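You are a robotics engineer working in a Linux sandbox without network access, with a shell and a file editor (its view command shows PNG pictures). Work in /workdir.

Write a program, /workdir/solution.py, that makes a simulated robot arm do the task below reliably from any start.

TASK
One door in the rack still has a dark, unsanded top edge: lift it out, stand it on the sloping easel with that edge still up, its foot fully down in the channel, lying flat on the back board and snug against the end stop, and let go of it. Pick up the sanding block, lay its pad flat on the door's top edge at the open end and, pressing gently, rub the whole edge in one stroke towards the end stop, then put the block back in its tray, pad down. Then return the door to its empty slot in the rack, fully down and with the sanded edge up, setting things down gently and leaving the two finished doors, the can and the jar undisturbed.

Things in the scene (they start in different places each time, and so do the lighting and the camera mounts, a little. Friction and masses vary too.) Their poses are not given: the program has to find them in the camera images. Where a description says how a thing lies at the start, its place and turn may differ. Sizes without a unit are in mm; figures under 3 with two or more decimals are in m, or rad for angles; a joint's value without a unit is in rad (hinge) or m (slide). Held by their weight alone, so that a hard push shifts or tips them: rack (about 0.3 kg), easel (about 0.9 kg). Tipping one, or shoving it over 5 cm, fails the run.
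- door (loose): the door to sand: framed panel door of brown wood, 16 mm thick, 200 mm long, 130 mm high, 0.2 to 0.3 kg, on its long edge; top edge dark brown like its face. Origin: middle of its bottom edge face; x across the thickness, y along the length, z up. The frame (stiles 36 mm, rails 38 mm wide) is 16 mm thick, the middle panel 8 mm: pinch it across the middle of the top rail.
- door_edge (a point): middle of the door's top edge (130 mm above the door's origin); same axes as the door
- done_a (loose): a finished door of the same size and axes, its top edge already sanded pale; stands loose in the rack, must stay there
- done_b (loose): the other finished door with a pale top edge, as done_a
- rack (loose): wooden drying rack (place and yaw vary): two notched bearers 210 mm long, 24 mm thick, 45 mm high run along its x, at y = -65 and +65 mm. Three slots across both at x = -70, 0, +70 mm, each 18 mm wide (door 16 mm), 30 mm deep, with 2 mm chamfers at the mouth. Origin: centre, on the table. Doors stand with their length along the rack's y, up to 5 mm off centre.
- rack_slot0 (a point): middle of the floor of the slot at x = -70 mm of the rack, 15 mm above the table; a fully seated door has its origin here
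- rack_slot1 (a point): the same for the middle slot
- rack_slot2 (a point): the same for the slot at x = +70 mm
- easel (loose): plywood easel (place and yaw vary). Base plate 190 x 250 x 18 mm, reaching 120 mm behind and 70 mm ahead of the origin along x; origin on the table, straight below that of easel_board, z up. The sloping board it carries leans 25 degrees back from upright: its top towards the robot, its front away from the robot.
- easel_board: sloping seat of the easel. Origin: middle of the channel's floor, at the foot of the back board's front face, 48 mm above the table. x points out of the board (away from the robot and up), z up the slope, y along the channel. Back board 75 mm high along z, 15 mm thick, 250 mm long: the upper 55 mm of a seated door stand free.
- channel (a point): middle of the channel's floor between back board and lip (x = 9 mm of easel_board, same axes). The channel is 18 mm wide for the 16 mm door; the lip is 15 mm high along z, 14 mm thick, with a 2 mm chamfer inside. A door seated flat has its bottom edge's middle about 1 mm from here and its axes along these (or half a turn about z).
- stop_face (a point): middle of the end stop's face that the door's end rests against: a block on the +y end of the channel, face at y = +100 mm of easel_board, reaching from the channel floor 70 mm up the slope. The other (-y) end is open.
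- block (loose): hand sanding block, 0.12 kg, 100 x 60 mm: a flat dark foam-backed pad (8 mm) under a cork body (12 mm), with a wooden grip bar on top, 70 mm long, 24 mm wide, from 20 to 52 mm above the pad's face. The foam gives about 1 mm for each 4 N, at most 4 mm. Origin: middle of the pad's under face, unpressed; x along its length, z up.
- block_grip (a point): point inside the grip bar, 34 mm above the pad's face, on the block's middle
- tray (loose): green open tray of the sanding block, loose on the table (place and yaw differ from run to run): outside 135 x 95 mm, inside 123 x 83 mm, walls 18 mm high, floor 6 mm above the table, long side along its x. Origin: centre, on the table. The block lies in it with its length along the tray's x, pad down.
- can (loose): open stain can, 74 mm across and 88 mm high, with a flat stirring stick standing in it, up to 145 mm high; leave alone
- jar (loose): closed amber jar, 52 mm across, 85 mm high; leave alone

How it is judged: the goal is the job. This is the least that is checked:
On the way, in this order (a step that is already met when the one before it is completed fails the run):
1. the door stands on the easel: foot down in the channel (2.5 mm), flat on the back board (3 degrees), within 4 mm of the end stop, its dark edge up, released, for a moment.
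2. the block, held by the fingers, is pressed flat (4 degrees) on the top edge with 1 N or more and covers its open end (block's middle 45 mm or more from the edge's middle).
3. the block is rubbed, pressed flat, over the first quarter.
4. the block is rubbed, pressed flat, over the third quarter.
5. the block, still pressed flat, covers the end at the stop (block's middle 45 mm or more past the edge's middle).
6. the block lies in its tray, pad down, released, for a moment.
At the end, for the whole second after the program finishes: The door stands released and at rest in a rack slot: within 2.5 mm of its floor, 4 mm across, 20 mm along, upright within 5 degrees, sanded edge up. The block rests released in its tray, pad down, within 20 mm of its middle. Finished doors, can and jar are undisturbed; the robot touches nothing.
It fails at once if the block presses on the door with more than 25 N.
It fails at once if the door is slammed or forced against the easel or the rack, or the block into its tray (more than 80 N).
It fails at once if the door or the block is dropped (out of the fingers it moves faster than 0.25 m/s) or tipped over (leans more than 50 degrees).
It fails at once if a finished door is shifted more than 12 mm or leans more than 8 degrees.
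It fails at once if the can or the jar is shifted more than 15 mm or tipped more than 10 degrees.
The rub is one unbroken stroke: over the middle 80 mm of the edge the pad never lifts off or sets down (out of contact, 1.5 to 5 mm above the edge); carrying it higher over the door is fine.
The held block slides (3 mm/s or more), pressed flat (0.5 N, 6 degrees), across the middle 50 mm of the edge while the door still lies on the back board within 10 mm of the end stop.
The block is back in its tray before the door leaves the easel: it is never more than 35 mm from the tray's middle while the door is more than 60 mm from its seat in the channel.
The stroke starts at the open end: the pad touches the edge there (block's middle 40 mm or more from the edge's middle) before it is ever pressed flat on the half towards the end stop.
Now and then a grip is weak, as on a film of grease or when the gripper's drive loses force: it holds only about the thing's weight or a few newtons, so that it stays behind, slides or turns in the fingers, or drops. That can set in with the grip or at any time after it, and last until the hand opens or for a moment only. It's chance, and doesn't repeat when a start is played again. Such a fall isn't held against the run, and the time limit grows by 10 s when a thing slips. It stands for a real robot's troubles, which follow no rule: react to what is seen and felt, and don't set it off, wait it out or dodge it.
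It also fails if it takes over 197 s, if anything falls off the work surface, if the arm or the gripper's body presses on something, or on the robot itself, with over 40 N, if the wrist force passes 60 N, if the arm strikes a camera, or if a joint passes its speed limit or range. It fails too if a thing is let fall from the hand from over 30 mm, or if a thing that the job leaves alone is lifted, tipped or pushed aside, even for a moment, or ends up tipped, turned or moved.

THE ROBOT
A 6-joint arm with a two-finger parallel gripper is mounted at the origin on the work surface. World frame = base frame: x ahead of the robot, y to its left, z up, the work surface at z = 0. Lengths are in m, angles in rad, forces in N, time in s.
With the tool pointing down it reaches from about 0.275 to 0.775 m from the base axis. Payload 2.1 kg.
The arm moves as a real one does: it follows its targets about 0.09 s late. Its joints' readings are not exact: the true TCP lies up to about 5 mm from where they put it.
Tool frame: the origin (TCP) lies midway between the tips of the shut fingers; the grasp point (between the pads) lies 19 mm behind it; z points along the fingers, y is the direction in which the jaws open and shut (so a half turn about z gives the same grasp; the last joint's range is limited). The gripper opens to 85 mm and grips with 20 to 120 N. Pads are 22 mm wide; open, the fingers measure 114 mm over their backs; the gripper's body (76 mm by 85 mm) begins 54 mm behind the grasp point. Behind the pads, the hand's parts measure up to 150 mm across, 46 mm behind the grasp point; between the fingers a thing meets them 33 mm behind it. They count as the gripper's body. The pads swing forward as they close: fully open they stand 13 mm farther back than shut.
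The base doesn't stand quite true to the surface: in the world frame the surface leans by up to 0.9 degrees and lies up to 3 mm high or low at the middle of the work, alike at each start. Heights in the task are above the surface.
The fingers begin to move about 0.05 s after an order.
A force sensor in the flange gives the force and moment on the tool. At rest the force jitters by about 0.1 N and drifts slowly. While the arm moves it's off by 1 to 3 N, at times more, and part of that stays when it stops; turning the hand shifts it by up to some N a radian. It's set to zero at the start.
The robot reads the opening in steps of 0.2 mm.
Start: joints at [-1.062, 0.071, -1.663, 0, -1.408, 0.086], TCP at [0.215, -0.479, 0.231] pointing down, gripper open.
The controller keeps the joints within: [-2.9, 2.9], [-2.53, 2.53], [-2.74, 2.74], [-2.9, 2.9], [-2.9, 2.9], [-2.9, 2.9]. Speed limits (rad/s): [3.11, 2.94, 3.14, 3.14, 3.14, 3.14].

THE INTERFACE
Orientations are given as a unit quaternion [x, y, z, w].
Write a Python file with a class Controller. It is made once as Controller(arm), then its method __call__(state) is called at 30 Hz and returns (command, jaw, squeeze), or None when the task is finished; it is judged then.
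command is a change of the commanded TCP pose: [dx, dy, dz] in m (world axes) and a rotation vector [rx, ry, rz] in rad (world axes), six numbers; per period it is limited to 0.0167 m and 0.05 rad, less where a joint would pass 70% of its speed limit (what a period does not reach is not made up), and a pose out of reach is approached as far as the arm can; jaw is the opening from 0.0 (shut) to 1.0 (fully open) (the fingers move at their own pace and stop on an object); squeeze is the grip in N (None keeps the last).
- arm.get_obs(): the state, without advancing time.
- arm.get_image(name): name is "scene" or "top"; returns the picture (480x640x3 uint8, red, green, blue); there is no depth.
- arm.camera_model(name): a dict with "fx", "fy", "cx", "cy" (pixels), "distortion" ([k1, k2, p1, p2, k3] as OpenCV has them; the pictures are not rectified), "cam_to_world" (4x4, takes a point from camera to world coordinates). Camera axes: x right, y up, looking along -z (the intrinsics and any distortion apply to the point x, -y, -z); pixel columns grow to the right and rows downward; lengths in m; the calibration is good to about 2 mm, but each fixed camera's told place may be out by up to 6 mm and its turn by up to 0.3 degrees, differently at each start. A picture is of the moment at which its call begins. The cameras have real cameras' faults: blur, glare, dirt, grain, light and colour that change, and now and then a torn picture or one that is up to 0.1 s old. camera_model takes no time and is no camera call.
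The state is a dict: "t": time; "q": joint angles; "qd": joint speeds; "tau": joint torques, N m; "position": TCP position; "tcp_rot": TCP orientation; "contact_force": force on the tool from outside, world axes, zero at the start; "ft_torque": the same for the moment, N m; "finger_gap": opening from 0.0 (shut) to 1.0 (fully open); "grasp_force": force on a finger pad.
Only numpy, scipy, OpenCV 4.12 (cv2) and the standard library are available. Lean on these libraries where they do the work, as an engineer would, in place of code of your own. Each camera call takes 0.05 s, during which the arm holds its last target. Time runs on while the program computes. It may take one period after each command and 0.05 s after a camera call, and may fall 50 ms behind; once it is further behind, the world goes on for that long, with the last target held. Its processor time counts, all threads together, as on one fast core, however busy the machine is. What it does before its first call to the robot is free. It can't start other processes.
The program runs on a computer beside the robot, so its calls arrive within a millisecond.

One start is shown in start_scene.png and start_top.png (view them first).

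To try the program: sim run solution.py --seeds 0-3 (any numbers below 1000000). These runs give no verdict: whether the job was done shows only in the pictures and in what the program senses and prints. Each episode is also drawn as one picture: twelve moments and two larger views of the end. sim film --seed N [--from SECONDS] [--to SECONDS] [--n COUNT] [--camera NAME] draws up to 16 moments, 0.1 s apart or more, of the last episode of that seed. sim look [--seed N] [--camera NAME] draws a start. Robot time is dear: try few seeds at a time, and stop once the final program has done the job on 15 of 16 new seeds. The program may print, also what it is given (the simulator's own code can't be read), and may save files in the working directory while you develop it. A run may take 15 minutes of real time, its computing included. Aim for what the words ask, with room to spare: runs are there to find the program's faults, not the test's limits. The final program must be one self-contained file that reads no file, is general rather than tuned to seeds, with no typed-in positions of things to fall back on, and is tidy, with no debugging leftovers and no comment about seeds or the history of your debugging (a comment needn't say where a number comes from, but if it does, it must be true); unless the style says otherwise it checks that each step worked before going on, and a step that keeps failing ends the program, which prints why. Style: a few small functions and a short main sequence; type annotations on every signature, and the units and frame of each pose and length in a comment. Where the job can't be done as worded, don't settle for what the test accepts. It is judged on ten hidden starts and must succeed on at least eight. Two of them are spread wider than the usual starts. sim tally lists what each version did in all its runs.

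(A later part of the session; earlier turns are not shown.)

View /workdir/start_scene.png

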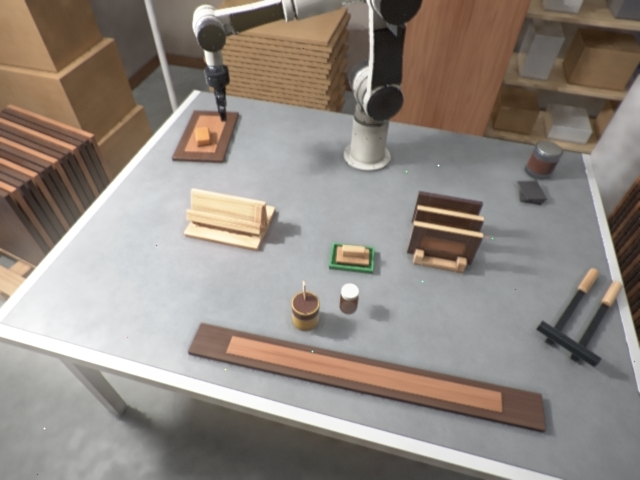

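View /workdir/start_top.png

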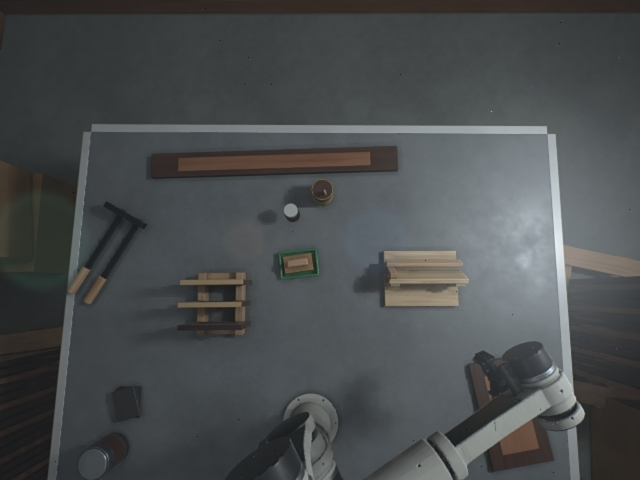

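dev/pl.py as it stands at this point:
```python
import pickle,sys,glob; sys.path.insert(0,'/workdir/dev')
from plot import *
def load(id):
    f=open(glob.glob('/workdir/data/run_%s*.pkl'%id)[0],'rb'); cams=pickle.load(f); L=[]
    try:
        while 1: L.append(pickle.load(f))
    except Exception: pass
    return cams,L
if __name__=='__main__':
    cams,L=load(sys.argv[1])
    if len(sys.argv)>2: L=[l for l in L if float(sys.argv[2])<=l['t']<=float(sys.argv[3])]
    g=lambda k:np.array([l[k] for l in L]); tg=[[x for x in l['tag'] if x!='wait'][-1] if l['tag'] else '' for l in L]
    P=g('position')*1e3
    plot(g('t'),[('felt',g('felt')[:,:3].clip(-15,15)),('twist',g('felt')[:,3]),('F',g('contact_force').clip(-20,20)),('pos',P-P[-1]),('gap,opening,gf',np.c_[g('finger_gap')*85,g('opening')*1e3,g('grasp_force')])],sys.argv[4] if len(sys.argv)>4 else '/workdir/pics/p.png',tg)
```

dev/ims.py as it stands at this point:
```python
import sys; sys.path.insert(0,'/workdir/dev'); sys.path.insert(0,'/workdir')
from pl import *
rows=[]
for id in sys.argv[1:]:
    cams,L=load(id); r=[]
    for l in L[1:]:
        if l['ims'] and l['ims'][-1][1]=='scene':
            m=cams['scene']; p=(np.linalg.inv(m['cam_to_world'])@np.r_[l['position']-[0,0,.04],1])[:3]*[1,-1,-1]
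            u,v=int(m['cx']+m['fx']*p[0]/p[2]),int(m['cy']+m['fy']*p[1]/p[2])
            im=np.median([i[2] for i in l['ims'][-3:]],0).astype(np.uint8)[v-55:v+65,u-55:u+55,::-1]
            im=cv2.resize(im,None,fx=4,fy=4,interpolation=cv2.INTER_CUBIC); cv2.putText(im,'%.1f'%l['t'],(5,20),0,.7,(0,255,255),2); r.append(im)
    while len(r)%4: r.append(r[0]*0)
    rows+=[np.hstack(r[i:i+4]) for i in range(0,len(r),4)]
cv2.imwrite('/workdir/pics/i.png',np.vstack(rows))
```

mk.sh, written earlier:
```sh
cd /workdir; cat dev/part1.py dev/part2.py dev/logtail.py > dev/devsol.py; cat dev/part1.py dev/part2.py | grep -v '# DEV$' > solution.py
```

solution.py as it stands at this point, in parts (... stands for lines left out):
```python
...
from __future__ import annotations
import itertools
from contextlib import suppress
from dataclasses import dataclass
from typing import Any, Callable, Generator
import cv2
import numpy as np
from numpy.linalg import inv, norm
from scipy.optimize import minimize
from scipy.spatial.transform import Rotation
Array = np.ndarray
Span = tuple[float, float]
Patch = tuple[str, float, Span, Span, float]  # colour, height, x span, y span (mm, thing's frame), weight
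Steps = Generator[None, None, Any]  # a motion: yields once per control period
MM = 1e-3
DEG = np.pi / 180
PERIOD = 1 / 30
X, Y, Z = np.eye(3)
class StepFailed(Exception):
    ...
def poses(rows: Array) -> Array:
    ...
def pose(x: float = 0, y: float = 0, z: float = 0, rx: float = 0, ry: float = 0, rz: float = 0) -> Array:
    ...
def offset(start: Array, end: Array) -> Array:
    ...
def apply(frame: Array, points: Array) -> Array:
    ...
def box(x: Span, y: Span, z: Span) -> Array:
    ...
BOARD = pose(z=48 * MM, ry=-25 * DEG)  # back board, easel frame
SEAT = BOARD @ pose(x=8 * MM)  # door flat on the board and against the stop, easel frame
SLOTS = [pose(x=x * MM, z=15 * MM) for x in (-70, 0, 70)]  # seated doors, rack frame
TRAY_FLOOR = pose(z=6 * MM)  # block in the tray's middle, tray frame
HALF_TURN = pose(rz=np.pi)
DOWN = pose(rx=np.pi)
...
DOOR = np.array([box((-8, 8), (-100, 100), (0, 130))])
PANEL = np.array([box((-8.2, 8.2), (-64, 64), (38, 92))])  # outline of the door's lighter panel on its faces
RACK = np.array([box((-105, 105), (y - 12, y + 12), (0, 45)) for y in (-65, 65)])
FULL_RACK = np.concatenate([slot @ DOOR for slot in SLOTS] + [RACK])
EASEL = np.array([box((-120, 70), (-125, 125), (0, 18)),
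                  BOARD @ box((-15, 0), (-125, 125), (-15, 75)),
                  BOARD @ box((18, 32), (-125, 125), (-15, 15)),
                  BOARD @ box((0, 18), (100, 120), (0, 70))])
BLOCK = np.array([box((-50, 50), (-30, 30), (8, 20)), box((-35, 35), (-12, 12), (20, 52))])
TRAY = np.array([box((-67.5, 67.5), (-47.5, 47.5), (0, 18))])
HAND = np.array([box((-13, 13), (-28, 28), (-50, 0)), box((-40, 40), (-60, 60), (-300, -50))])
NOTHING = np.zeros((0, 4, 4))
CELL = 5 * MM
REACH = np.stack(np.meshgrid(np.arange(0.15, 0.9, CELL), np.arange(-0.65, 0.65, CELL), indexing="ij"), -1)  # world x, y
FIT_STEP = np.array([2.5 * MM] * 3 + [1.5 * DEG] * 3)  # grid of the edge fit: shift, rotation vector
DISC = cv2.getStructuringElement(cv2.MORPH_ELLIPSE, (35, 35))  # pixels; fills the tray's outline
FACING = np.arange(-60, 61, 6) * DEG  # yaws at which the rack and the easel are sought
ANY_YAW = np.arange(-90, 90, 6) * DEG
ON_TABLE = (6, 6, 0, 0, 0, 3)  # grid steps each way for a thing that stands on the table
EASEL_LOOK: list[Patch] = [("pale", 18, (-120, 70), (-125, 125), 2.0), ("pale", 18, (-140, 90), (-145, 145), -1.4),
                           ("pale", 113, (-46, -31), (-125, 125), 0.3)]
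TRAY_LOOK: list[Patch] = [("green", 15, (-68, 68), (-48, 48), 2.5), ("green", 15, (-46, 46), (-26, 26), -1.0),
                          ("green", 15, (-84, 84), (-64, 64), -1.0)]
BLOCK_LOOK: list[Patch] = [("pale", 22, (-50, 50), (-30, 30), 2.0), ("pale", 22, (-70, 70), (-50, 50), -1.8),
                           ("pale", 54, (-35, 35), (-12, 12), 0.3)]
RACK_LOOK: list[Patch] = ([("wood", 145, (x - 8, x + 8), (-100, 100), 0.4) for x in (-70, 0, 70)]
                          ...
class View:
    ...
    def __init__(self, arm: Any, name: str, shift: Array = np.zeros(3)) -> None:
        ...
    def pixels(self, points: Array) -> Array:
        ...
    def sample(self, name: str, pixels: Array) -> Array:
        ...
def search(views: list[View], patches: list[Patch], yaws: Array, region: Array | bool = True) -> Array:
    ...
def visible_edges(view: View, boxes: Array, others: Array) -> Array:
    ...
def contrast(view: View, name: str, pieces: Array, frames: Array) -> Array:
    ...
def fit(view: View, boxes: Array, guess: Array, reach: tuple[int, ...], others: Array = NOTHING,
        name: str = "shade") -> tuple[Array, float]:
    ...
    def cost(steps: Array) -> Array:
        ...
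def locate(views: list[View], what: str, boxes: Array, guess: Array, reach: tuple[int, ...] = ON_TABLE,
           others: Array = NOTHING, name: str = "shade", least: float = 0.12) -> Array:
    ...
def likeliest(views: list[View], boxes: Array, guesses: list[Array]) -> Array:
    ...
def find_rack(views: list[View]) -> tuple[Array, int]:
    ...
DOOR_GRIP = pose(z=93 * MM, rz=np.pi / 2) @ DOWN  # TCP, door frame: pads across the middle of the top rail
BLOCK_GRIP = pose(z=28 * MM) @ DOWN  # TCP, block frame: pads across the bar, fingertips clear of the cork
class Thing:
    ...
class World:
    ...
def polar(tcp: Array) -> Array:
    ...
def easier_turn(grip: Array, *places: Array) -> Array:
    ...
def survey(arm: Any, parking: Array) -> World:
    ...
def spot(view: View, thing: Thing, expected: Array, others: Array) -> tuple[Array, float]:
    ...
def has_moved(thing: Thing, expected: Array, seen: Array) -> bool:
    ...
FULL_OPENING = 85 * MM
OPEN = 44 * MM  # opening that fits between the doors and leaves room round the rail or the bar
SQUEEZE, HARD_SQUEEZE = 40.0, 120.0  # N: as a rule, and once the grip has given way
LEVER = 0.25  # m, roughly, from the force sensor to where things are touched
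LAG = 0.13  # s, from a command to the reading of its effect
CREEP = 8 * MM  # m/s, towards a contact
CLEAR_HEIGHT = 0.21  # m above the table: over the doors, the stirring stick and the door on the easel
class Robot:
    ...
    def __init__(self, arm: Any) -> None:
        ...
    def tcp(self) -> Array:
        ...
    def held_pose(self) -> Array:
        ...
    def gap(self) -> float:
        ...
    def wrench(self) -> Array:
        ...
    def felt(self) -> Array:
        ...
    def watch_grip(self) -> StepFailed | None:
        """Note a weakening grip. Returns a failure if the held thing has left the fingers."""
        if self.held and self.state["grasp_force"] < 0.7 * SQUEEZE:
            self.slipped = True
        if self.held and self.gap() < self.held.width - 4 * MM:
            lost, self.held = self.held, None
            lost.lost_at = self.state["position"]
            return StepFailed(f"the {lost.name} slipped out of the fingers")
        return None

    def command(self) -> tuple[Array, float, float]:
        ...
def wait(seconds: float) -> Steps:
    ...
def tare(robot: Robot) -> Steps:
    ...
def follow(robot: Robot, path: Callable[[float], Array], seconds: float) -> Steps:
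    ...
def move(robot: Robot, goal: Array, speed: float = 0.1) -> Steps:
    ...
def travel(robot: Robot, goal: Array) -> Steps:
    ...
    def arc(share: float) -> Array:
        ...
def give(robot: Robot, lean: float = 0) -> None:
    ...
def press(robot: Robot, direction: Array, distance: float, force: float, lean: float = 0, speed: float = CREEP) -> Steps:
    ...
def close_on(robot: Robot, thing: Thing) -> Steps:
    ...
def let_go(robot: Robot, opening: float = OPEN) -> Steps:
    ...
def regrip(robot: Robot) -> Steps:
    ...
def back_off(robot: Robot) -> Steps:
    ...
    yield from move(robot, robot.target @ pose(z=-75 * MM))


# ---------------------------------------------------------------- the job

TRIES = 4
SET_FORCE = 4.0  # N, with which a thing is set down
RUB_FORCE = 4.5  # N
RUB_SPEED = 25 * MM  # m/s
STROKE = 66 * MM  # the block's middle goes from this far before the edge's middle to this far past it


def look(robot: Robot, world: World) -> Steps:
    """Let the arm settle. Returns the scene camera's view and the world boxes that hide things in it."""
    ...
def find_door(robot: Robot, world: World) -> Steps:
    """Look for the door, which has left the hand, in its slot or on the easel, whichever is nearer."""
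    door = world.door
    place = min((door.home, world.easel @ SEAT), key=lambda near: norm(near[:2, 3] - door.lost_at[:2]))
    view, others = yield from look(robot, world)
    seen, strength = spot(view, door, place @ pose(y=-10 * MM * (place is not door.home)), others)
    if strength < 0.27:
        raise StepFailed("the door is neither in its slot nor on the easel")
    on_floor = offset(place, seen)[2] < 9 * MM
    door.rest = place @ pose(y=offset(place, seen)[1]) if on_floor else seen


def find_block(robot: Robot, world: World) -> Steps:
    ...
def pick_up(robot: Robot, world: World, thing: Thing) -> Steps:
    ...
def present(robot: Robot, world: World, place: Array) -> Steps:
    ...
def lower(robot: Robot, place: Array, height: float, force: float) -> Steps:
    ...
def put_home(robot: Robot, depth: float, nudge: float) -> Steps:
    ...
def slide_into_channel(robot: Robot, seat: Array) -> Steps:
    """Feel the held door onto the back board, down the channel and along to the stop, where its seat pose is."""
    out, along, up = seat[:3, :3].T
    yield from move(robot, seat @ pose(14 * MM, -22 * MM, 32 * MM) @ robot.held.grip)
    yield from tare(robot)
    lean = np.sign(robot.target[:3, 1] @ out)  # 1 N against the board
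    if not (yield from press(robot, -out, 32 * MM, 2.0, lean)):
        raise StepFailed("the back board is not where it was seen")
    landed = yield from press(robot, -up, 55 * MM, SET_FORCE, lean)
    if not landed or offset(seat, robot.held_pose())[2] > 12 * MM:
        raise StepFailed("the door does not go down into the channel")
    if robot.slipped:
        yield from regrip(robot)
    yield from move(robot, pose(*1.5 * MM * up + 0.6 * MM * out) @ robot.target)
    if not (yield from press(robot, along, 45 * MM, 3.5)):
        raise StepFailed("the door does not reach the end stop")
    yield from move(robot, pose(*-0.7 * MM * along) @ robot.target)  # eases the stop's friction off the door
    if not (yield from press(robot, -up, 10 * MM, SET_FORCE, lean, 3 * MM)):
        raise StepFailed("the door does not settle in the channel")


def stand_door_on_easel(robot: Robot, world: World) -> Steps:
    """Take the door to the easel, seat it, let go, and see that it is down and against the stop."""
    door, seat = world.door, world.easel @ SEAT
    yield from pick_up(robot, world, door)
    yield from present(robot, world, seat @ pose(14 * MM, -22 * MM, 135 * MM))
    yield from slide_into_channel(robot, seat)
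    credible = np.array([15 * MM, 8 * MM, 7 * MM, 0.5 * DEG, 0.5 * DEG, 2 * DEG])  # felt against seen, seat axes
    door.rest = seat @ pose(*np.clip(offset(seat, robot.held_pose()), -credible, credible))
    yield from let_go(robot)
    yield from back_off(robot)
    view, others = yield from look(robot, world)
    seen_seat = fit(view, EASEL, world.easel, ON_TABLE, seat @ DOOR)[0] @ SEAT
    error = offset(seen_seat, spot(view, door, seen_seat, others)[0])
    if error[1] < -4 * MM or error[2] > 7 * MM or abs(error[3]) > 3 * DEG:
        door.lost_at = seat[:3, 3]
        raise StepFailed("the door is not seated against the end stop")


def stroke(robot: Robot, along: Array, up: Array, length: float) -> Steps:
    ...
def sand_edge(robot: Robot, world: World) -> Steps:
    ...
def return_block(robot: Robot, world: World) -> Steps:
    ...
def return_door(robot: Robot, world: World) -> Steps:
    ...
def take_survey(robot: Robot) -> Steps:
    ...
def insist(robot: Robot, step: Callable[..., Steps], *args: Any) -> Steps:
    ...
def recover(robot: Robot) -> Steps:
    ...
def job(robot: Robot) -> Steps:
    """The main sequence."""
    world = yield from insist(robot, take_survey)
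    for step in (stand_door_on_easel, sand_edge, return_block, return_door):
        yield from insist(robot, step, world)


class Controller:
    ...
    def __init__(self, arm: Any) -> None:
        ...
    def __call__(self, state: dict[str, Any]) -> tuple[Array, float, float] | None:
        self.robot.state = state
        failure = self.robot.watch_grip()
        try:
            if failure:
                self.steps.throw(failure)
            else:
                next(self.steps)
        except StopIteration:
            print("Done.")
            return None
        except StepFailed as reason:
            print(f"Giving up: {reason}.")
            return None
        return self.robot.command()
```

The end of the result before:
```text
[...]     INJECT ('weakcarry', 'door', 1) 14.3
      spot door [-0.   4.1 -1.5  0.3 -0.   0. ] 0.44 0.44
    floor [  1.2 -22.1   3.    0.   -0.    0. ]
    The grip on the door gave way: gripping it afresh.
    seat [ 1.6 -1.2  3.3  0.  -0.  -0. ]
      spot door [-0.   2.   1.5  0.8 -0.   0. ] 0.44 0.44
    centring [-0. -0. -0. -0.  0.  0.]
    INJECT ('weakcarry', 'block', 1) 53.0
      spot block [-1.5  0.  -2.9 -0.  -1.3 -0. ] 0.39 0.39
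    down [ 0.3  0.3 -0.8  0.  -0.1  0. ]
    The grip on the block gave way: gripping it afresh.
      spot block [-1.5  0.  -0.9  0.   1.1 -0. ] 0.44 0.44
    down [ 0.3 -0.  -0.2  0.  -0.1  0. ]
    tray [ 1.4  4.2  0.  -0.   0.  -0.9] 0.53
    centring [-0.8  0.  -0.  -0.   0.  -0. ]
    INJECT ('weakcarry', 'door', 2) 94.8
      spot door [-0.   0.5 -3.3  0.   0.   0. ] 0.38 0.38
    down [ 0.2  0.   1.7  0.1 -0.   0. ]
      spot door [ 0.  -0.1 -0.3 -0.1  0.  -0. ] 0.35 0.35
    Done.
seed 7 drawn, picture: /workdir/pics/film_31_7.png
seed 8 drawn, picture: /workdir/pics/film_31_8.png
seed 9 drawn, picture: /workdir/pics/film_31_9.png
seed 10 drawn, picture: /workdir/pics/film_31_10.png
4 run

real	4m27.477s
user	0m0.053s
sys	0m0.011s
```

```bash
cd /workdir; python3 - <<'E'
import sys; sys.path.insert(0,'dev')
from pl import *
ims=[]
for id,a,b in(('29898',70,88),('29901',83,97)):
    c,L=load(id); L=[l for l in L if a<l['t']<b]; g=lambda k:np.array([l[k] for l in L]); T=g('target'); P=(T[:,:3,3]-T[0,:3,3])@T[0,:3,:3]*1e3
    plot(g('t'),[('felt',g('felt')[:,:3]),('tool y,z mm',P[:,1:].clip(-5,22)),('gap,gf,x',np.c_[g('finger_gap')*85,g('grasp_force'),abs(P[:,0])/3])],'pics/p.png',[[x for x in l['tag'] if x!='wait'][-1] for l in L]); ims.append(cv2.imread('pics/p.png'))
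cv2.imwrite('pics/p.png',np.vstack(ims))
E
sim film --seed 9 --from 87.5 --to 93 --n 8
```

View /workdir/pics/p.png

```text
picture: /workdir/pics/part_0_9.png
```

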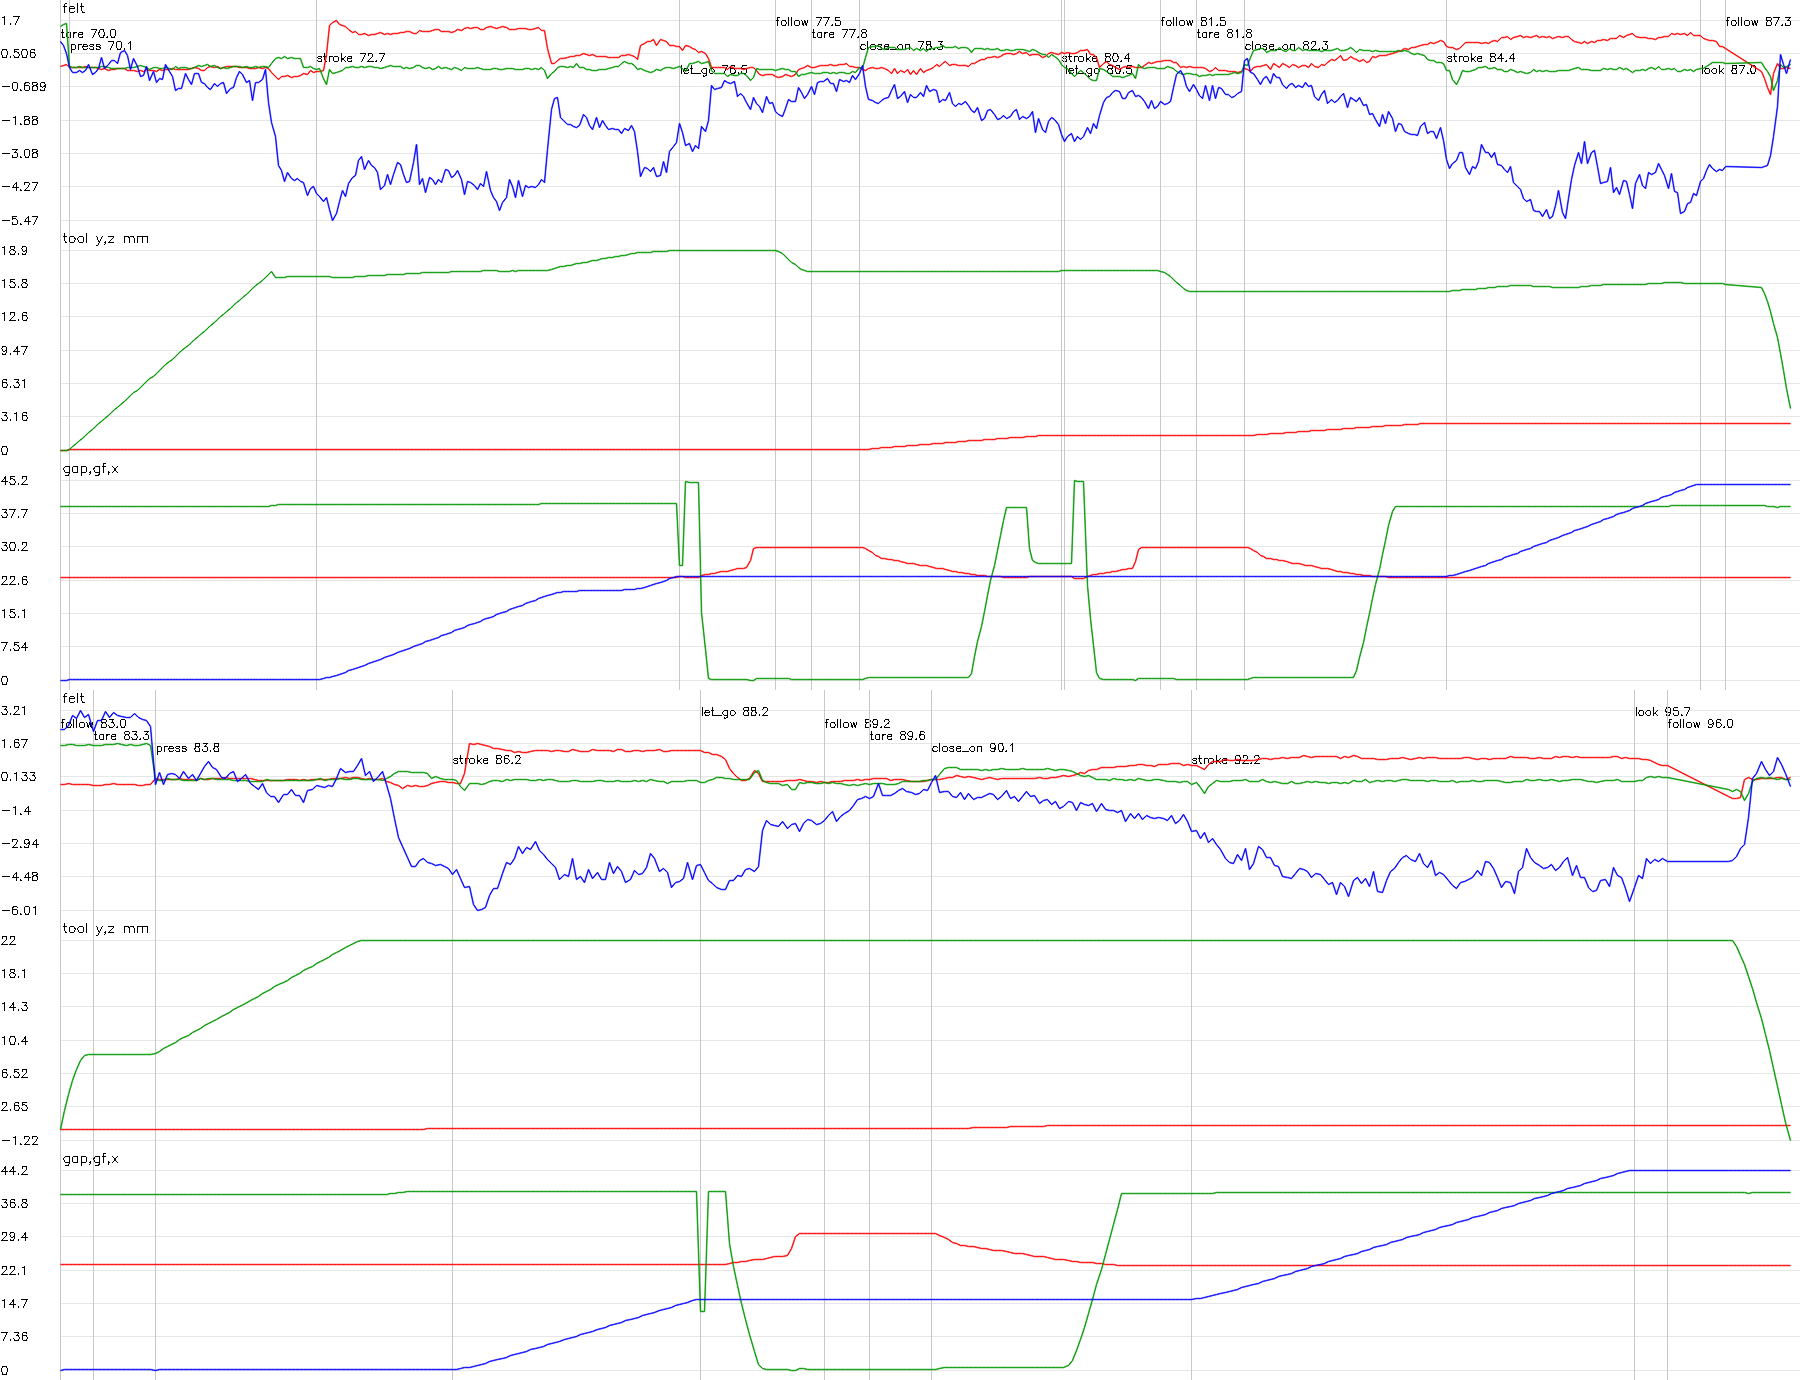

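```bash
cd /workdir; python3 - <<'E'
import sys; sys.path.insert(0,'dev')
from pl import *
for id in('20605','20604','20607','20609','29900'):
    c,L=load(id); f=np.array([l['grasp_force'] for l in L if l['opening']==0 and 'close_on' not in l['tag']]); print(id,f.min().round(1),f.max().round(1))
p='/workdir/dev/part2.py'; s=open(p).read()
def rep(a,b):
    global s
    assert a in s,a
    s=s.replace(a,b)
rep("< 0.7 * SQUEEZE","< 0.88 * SQUEEZE")
rep('''    place = min((door.home, world.easel @ SEAT), key=lambda near: norm(near[:2, 3] - door.lost_at[:2]))
''','''    in_channel = world.easel @ SEAT @ pose(y=-STOP_GAP / 2)
    place = min((door.home, in_channel), key=lambda near: norm(near[:2, 3] - door.lost_at[:2]))
''')
rep("place @ pose(y=-10 * MM * (place is not door.home)), others","place, others")
rep("pose(14 * MM, -22 * MM,","pose(BOARD_GAP, -STOP_GAP,")
rep("RUB_FORCE = 4.5","BOARD_GAP, STOP_GAP = 14 * MM, 22 * MM  # the door comes down this far from the back board and from the stop\nRUB_FORCE = 4.5")
rep('''        yield from insist(robot, step, world)
''','''        yield from insist(robot, step, world)
        print(f"{robot.state['t']:.1f} s, {step.__name__}: done.")
''')
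rep('''            print("Done.")
''','')
open(p,'w').write(s)
E
sh dev/mk.sh; time sim run dev/devsol.py --seeds 100-107 | grep -Ev '^    (pale|door|tray \[ ?[0-9]{3})|: done|drawn'
```

```text
20605 38.8 40.4
20604 35.1 40.4
20607 38.8 40.9
20609 38.7 42.0
29900 38.6 121.9
seed 100: ran (99.22 s, 3.63 s of it while the program computed)
  peaks (forces smoothed over 0.04 s; joint_speed as a share of its limit): {'wrist_N': 4.98, 'joint_speed': 0.36}
  printed:
    log 8352_42997
    rack [535. 279.   0.] [ 0.8 13.1  0.   0.   0.  -0.7] 0.55 0.48
    easel [ 658.1 -238.1    0. ] [-0.   8.3  0.   0.   0.  -0.5] 0.53 0.37
    block [449.8  91.9   6. ] [11.9  1.5  0.   0.   0.   0.5] 0.71 0.52
    centring [ 0.8 -0.   0.   0.  -0.  -0. ]
      spot door [ 0.   4.2  2.3  0.  -0.   0. ] 0.47 0.47
    floor [  3.4 -22.1   1.9   0.   -0.   -0.2]
    seat [ 3.8 -2.1  1.8  0.  -0.  -0.1]
      spot door [ 0.   1.4  2.3 -0.2 -0.  -0. ] 0.44 0.44
    centring [ 0.  -0.4 -0.  -0.  -0.   0. ]
      spot block [ 7.7  0.   0.1 -0.   0.1 -0. ] 0.42 0.42
    down [ 0.2  0.3  0.5  0.  -0.   0. ]
      spot block [ 1.4  0.   0.3 -0.  -0.8  0. ] 0.44 0.44
    down [-0.1 -0.2  0.1  0.  -0.   0. ]
    tray [ 2.1 -2.8  0.   0.   0.  -0.2] 0.51
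    centring [-0.2  0.   0.   0.   0.   0. ]
      spot door [ 0.   2.7 -0.2 -0.3 -0.  -0. ] 0.4 0.4
    down [ 0.7 -0.1  1.1  0.1 -0.   0. ]
      spot door [ 0.   2.   2.  -0.1  0.  -0. ] 0.32 0.32
seed 101: ran (99.62 s, 3.4 s of it while the program computed)
  peaks (forces smoothed over 0.04 s; joint_speed as a share of its limit): {'wrist_N': 6.98, 'joint_speed': 0.28}
  printed:
    log 8354_41795
    rack [528.1 160.7   0. ] [ 4.3  3.6  0.   0.   0.  -0.9] 0.52 0.5
    easel [ 481.  -369.8    0. ] [3.3 1.  0.  0.  0.  0.1] 0.45 0.36
    block [ 476.8 -102.8    6. ] [ 4.2 -1.3  0.   0.   0.   1.1] 0.64 0.53
    centring [-0.1  0.   0.  -0.  -0.  -0. ]
      spot door [ 0.  -1.1 -2.3 -0.5  0.   0. ] 0.48 0.48
    floor [ -1.8 -22.4   3.6  -0.1  -0.   -0.2]
    seat [-1.4 -0.6  3.6 -0.1 -0.  -0.2]
      spot door [ 0.   1.8  1.  -0.3  0.   0. ] 0.46 0.46
    centring [-0.  -0.1 -0.   0.   0.  -0. ]
      spot block [-1.6  0.  -1.3 -0.  -1.9  0. ] 0.35 0.36
    down [ 0.2  0.3 -0.3  0.  -0.   0. ]
      spot block [-0.4  0.  -2.  -0.   1.5  0. ] 0.44 0.44
    down [ 0.  -0.2  0.1  0.  -0.   0. ]
    tray [ 2.  -0.7  0.   0.   0.   1.7] 0.52
    centring [-0.3 -0.  -0.   0.  -0.   0. ]
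      spot door [ 0.  -1.7 -4.2 -0.2 -0.   0. ] 0.38 0.38
    down [ 0.1 -0.2  1.2 -0.  -0.  -0. ]
      spot door [-0.  -1.7  0.5 -0.1 -0.   0. ] 0.33 0.35
seed 102: ran (99.29 s, 3.14 s of it while the program computed)
  peaks (forces smoothed over 0.04 s; joint_speed as a share of its limit): {'wrist_N': 6.32, 'joint_speed': 0.4}
  printed:
    log 8357_41263
    rack [415.9 305.4   0. ] [-5.3 -4.2  0.   0.   0.  -0.3] 0.55 0.51
    easel [ 523.1 -333.     0. ] [-6.8 -3.7  0.   0.   0.  -0.4] 0.51 0.39
    block [474.  -33.1   6. ] [-5.  -2.3  0.   0.   0.   0.2] 0.67 0.52
    centring [ 0.  0.  0.  0.  0. -0.]
      spot door [ 0.   3.3 -4.7  0.5 -0.  -0. ] 0.49 0.49
    floor [ -1.4 -22.1   4.8   0.   -0.   -0.1]
    seat [-1.2 -3.8  4.8  0.1 -0.  -0. ]
      spot door [ 0.   1.7  1.3  0.8  0.  -0. ] 0.45 0.45
    centring [-0.  -0.2 -0.   0.   0.  -0. ]
      spot block [-7.  -0.  -4.9 -0.   1.3  0. ] 0.36 0.36
    down [ 0.3  0.3 -1.4 -0.  -0.1  0. ]
      spot block [-0.3 -0.   1.  -0.  -1.8 -0. ] 0.44 0.44
    down [ 0.1 -0.2 -0.1 -0.  -0.   0. ]
    tray [ 1.2  2.4  0.   0.  -0.   1.1] 0.54
    centring [-0.3  0.  -0.  -0.  -0.  -0. ]
      spot door [ 0.   0.2 -0.6 -0.2  0.  -0. ] 0.48 0.48
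    down [ 0.3  0.   1.3  0.  -0.   0. ]
      spot door [-0.  -1.9 -1.6 -0.  -0.  -0. ] 0.39 0.39
seed 103: ran (112.07 s, 3.55 s of it while the program computed)
  peaks (forces smoothed over 0.04 s; joint_speed as a share of its limit): {'wrist_N': 9.16, 'joint_speed': 0.3}
  printed:
    log 8361_42354
    rack [503.5 211.1   0. ] [  2.  -16.6   0.    0.    0.    1.3] 0.55 0.49
    easel [ 588.6 -246.3    0. ] [  5.8 -14.2   0.    0.    0.   -0.2] 0.51 0.39
    block [577.6   3.2   6. ] [-13.4  -9.4   0.    0.    0.   -0.5] 0.67 0.51
    centring [-0.1  0.  -0.  -0.  -0.  -0.2]
      spot door [-0.   3.7  0.  -0.  -0.  -0. ] 0.43 0.43
    floor [  1.8 -22.2   2.3  -0.1  -0.    0.3]
    seat [ 2.  -1.3  2.2 -0.  -0.   0.3]
      spot door [ 0.   1.1  1.  -0.7 -0.  -0. ] 0.39 0.39
    centring [ 0.  -0.3 -0.   0.   0.   0. ]
      spot block [-15.3  -0.    2.2   0.    3.1   0. ] 0.44 0.44
    The block has moved in the fingers.
    down [ 0.3  0.2  3.3 -0.  -0.1 -0. ]
    The grip on the block gave way: gripping it afresh.
      spot block [ 2.5  0.  -6.   0.  -0.7  0. ] 0.44 0.44
    down [-0.1 -0.2 16.2 -0.  -0.   0. ]
    down [-0.2 -0.2 16.5 -0.  -0.   0. ]
    down [-0.1 -0.2  4.4  0.  -0.   0. ]
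    tray [ 7.3  0.3  0.   0.  -0.  -1.5] 0.47
    centring [-0.3 -0.  -0.   0.   0.  -0.2]
      spot door [ 0.   1.9 -5.7  0.3  0.  -0. ] 0.41 0.41
    down [-0.1 -0.2  1.  -0.  -0.  -0. ]
      spot door [ 0.  -0.8 -0.4  1.4  0.   0. ] 0.38 0.39
seed 104: ran (102.71 s, 2.69 s of it while the program computed)
  peaks (forces smoothed over 0.04 s; joint_speed as a share of its limit): {'wrist_N': 9.13, 'joint_speed': 0.38}
  printed:
    log 14616_43652
    rack [501.4 237.5   0. ] [11.8  3.   0.   0.   0.  -1. ] 0.58 0.53
    easel [ 530.7 -304.2    0. ] [ 7.7  0.1  0.   0.   0.  -0.5] 0.5 0.42
    block [564.8  -5.5   6. ] [ 8.6 -7.   0.   0.   0.  -0.8] 0.68 0.51
    centring [ 2.3  0.   0.   0.   0.  -0. ]
      spot door [ 0.   5.7 -0.8 -0.6  0.   0. ] 0.47 0.47
    floor [  3.4 -22.1   4.9   0.   -0.   -0.2]
    The grip on the door gave way: gripping it afresh.
    seat [ 4.  -3.6  5.1  0.1 -0.  -0.2]
      spot door [ 0.   1.8  1.5  0.8 -0.  -0. ] 0.44 0.44
    centring [-0.  -0.3 -0.   0.  -0.  -0. ]
      spot block [-4.   0.   2.3 -0.  -1.1  0. ] 0.41 0.41
    down [ 0.2  0.3 -4.6  0.  -0.   0. ]
      spot block [0.6 0.  0.8 0.  1.6 0. ] 0.43 0.43
    down [-0.1 -0.2  0.2  0.  -0.   0. ]
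    tray [ 0.   3.2  0.  -0.  -0.  -0.4] 0.51
    centring [-0.9  0.   0.  -0.   0.   0. ]
      spot door [ 0.   1.3 -4.  -0.4 -0.  -0. ] 0.44 0.44
    down [ 1.3 -0.1  4.2  0.  -0.  -0. ]
      spot door [ 0.   0.4 -1.7  0.1  0.   0. ] 0.43 0.43
seed 105: ran (94.06 s, 3.24 s of it while the program computed)
  peaks (forces smoothed over 0.04 s; joint_speed as a share of its limit): {'wrist_N': 6.6, 'joint_speed': 0.29}
  printed:
    log 14619_40893
    rack [462.9 259.8   0. ] [-16.1 -11.1   0.    0.    0.    1.3] 0.55 0.51
    easel [ 518.5 -220.5    0. ] [-14.8 -13.8   0.    0.    0.    0.2] 0.51 0.41
    block [479.4  32.5   6. ] [ -3.3 -17.1   0.    0.    0.   -1.5] 0.67 0.53
    centring [-0.1  0.   0.  -0.  -0.  -0.1]
      spot door [-0.   3.8 -2.8  1.7  0.  -0. ] 0.51 0.51
    floor [ -0.6 -22.2   4.7  -0.   -0.   -0.1]
    seat [-0.4  0.2  5.4 -0.   0.  -0.2]
      spot door [ 0.   0.7  2.2 -0.  -0.   0. ] 0.49 0.49
    centring [-0. -0. -0. -0. -0.  0.]
      spot block [-1.8  0.  -0.6 -0.   2.1  0. ] 0.48 0.48
    down [ 0.3  0.3 -2.7  0.  -0.1  0. ]
      spot block [-2.2  0.   0.4  0.  -1.1  0. ] 0.47 0.47
    down [ 0.2 -0.1 -0.1 -0.  -0.1  0. ]
    tray [ 1.   5.7  0.   0.  -0.  -0.3] 0.53
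    centring [-0.9  0.   0.  -0.   0.  -0. ]
      spot door [ 0.   1.7 -4.2 -0.  -0.  -0. ] 0.46 0.46
    down [ 0.1 -0.3  3.4 -0.  -0.  -0. ]
      spot door [ 0.  -2.   0.4 -0.2  0.  -0. ] 0.39 0.4
seed 106: ran (99.67 s, 3.45 s of it while the program computed)
  peaks (forces smoothed over 0.04 s; joint_speed as a share of its limit): {'wrist_N': 5.47, 'joint_speed': 0.39}
  printed:
    log 14622_41024
    rack [479.  323.1   0. ] [-2.3  1.8  0.   0.   0.   0.4] 0.63 0.53
    easel [ 559.1 -265.5    0. ] [0.7 2.2 0.  0.  0.  0.8] 0.56 0.42
    block [436.6  88.9   6. ] [ 2.2  0.4  0.   0.   0.  -0.4] 0.64 0.52
    centring [ 0.7  0.   0.   0.  -0.  -0.2]
      spot door [-0.   4.8 -2.1  1.1  0.  -0. ] 0.48 0.48
    floor [  1.7 -22.    2.9   0.   -0.    0.1]
    seat [ 1.9 -3.6  2.9  0.1  0.   0.1]
      spot door [ 0.   0.6  0.7  0.4 -0.  -0. ] 0.4 0.4
    centring [-0.  0.  0. -0. -0. -0.]
      spot block [ 5.4  0.   4.6  0.   0.  -0. ] 0.35 0.35
    down [ 0.2  0.3 -0.6 -0.  -0.   0. ]
      spot block [-2.1  0.   2.6 -0.   2.7 -0. ] 0.38 0.38
    down [-0.1 -0.2 -0.1 -0.  -0.   0. ]
    tray [ 0.6 -2.5  0.  -0.  -0.  -0.2] 0.52
    centring [-0.2  0.   0.  -0.  -0.  -0.1]
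      spot door [ 0.   2.9  0.9  0.   0.  -0. ] 0.45 0.45
    down [ 0.6 -0.2  1.1  0.  -0.  -0. ]
      spot door [ 0.   1.  -0.8  0.1 -0.  -0. ] 0.51 0.51
seed 107: ran (100.8 s, 3.05 s of it while the program computed)
  peaks (forces smoothed over 0.04 s; joint_speed as a share of its limit): {'wrist_N': 10.93, 'joint_speed': 0.36}
  printed:
    log 15809_40626
    rack [447.1 207.6   0. ] [9.9 3.6 0.  0.  0.  0.4] 0.54 0.52
    easel [ 583.9 -330.2    0. ] [ 4.9  6.6  0.   0.   0.  -0.2] 0.51 0.36
    block [606.9 -14.1   6. ] [-4.6 10.7  0.   0.   0.  -1. ] 0.62 0.5
    centring [-0.7  0.   0.   0.   0.  -0. ]
      spot door [ 0.   3.3 -4.5 -0.1  0.   0. ] 0.49 0.49
    floor [  0.4 -22.1   4.7   0.   -0.    0.1]
    seat [ 1.  -3.4  4.7  0.  -0.   0.2]
      spot door [ 0.   2.2  1.1  0.6 -0.   0. ] 0.46 0.46
    centring [ 0.  -0.2  0.  -0.  -0.   0. ]
      spot block [-4.7  0.  -4.8  0.   0.  -0. ] 0.38 0.38
    down [ 0.2  0.2 -2.8 -0.  -0.   0. ]
      spot block [ 1.3  0.  -0.4  0.  -0.6 -0. ] 0.41 0.41
    down [ 0.2  0.  -0.1 -0.  -0.   0. ]
    tray [-0.8  6.   0.   0.   0.   1.4] 0.49
    centring [-1.4  0.  -0.  -0.   0.  -0. ]
      spot door [ 0.   1.1 -5.  -0.1  0.  -0. ] 0.49 0.49
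    down [-0.2 -0.1  0.8  0.  -0.  -0.1]
      spot door [ 0.   0.8 -4.5  0.2 -0.  -0. ] 0.48 0.48
8 run

real	9m0.745s
user	0m0.080s
sys	0m0.023s
```

```bash
cd /workdir; python3 - <<'E'
import sys; sys.path.insert(0,'dev')
from pl import *
for id in('20604','8352','8354','8357','8361','14616','14619','14622','15809'):
    c,L=load(id); H=[l for l in L if l['opening']==0 and 'close_on' not in l['tag']]
    low=[(round(l['t'],2),round(l['grasp_force'],1),l['tag'][-2:]) for l in H if l['grasp_force']<37.5]
    S=[-l['felt'][2] for l in L if l['tag'][-1:]==['stroke']]
    print(id,len(low),low[:5],'max %.0f'%max(l['grasp_force'] for l in H),'stroke N %.1f %.1f'%(min(S),max(S)),'q6',np.ptp([l['q'][5] for l in L]).round(2),np.abs([l['q'] for l in L]).max(0).round(2))
E
python3 dev/pl.py 14616 11 38; python3 dev/ims.py 8361
```

View /workdir/pics/p.png

View /workdir/pics/i.png

```text
20604 549 [(13.38, 37.4, ['move', 'follow']), (13.41, 35.9, ['move', 'follow']), (13.44, 35.5, ['move', 'follow']), (13.47, 35.4, ['move', 'follow']), (13.51, 35.4, ['move', 'follow'])] max 40 stroke N 3.1 5.5 q6 3.4 [1.06 0.45 2.08 0.28 1.55 2.16]
8352 0 [] max 40 stroke N 3.1 5.3 q6 3.35 [1.06 0.4  2.05 0.29 1.58 2.06]
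8354 0 [] max 41 stroke N 2.8 5.6 q6 2.41 [1.06 0.31 2.05 0.36 1.56 1.92]
8357 0 [] max 40 stroke N 3.3 6.2 q6 3.37 [1.06 0.3  2.05 0.3  1.55 2.21]
8361 0 [] max 119 stroke N 2.7 5.4 q6 3.09 [1.06 0.41 2.02 0.29 1.55 1.89]
14616 2 [(14.16, 35.3, ['move', 'follow']), (14.19, 21.2, ['move', 'follow'])] max 118 stroke N 3.3 5.3 q6 3.38 [1.06 0.39 2.05 0.31 1.55 2.19]
14619 0 [] max 40 stroke N 3.3 5.8 q6 2.08 [1.06 0.49 2.2  0.32 1.55 2.16]
14622 0 [] max 40 stroke N 3.2 5.9 q6 3.38 [1.06 0.29 2.09 0.3  1.55 2.17]
15809 0 [] max 41 stroke N 3.5 5.6 q6 3.69 [1.06 0.49 2.09 0.27 1.57 2.05]
```

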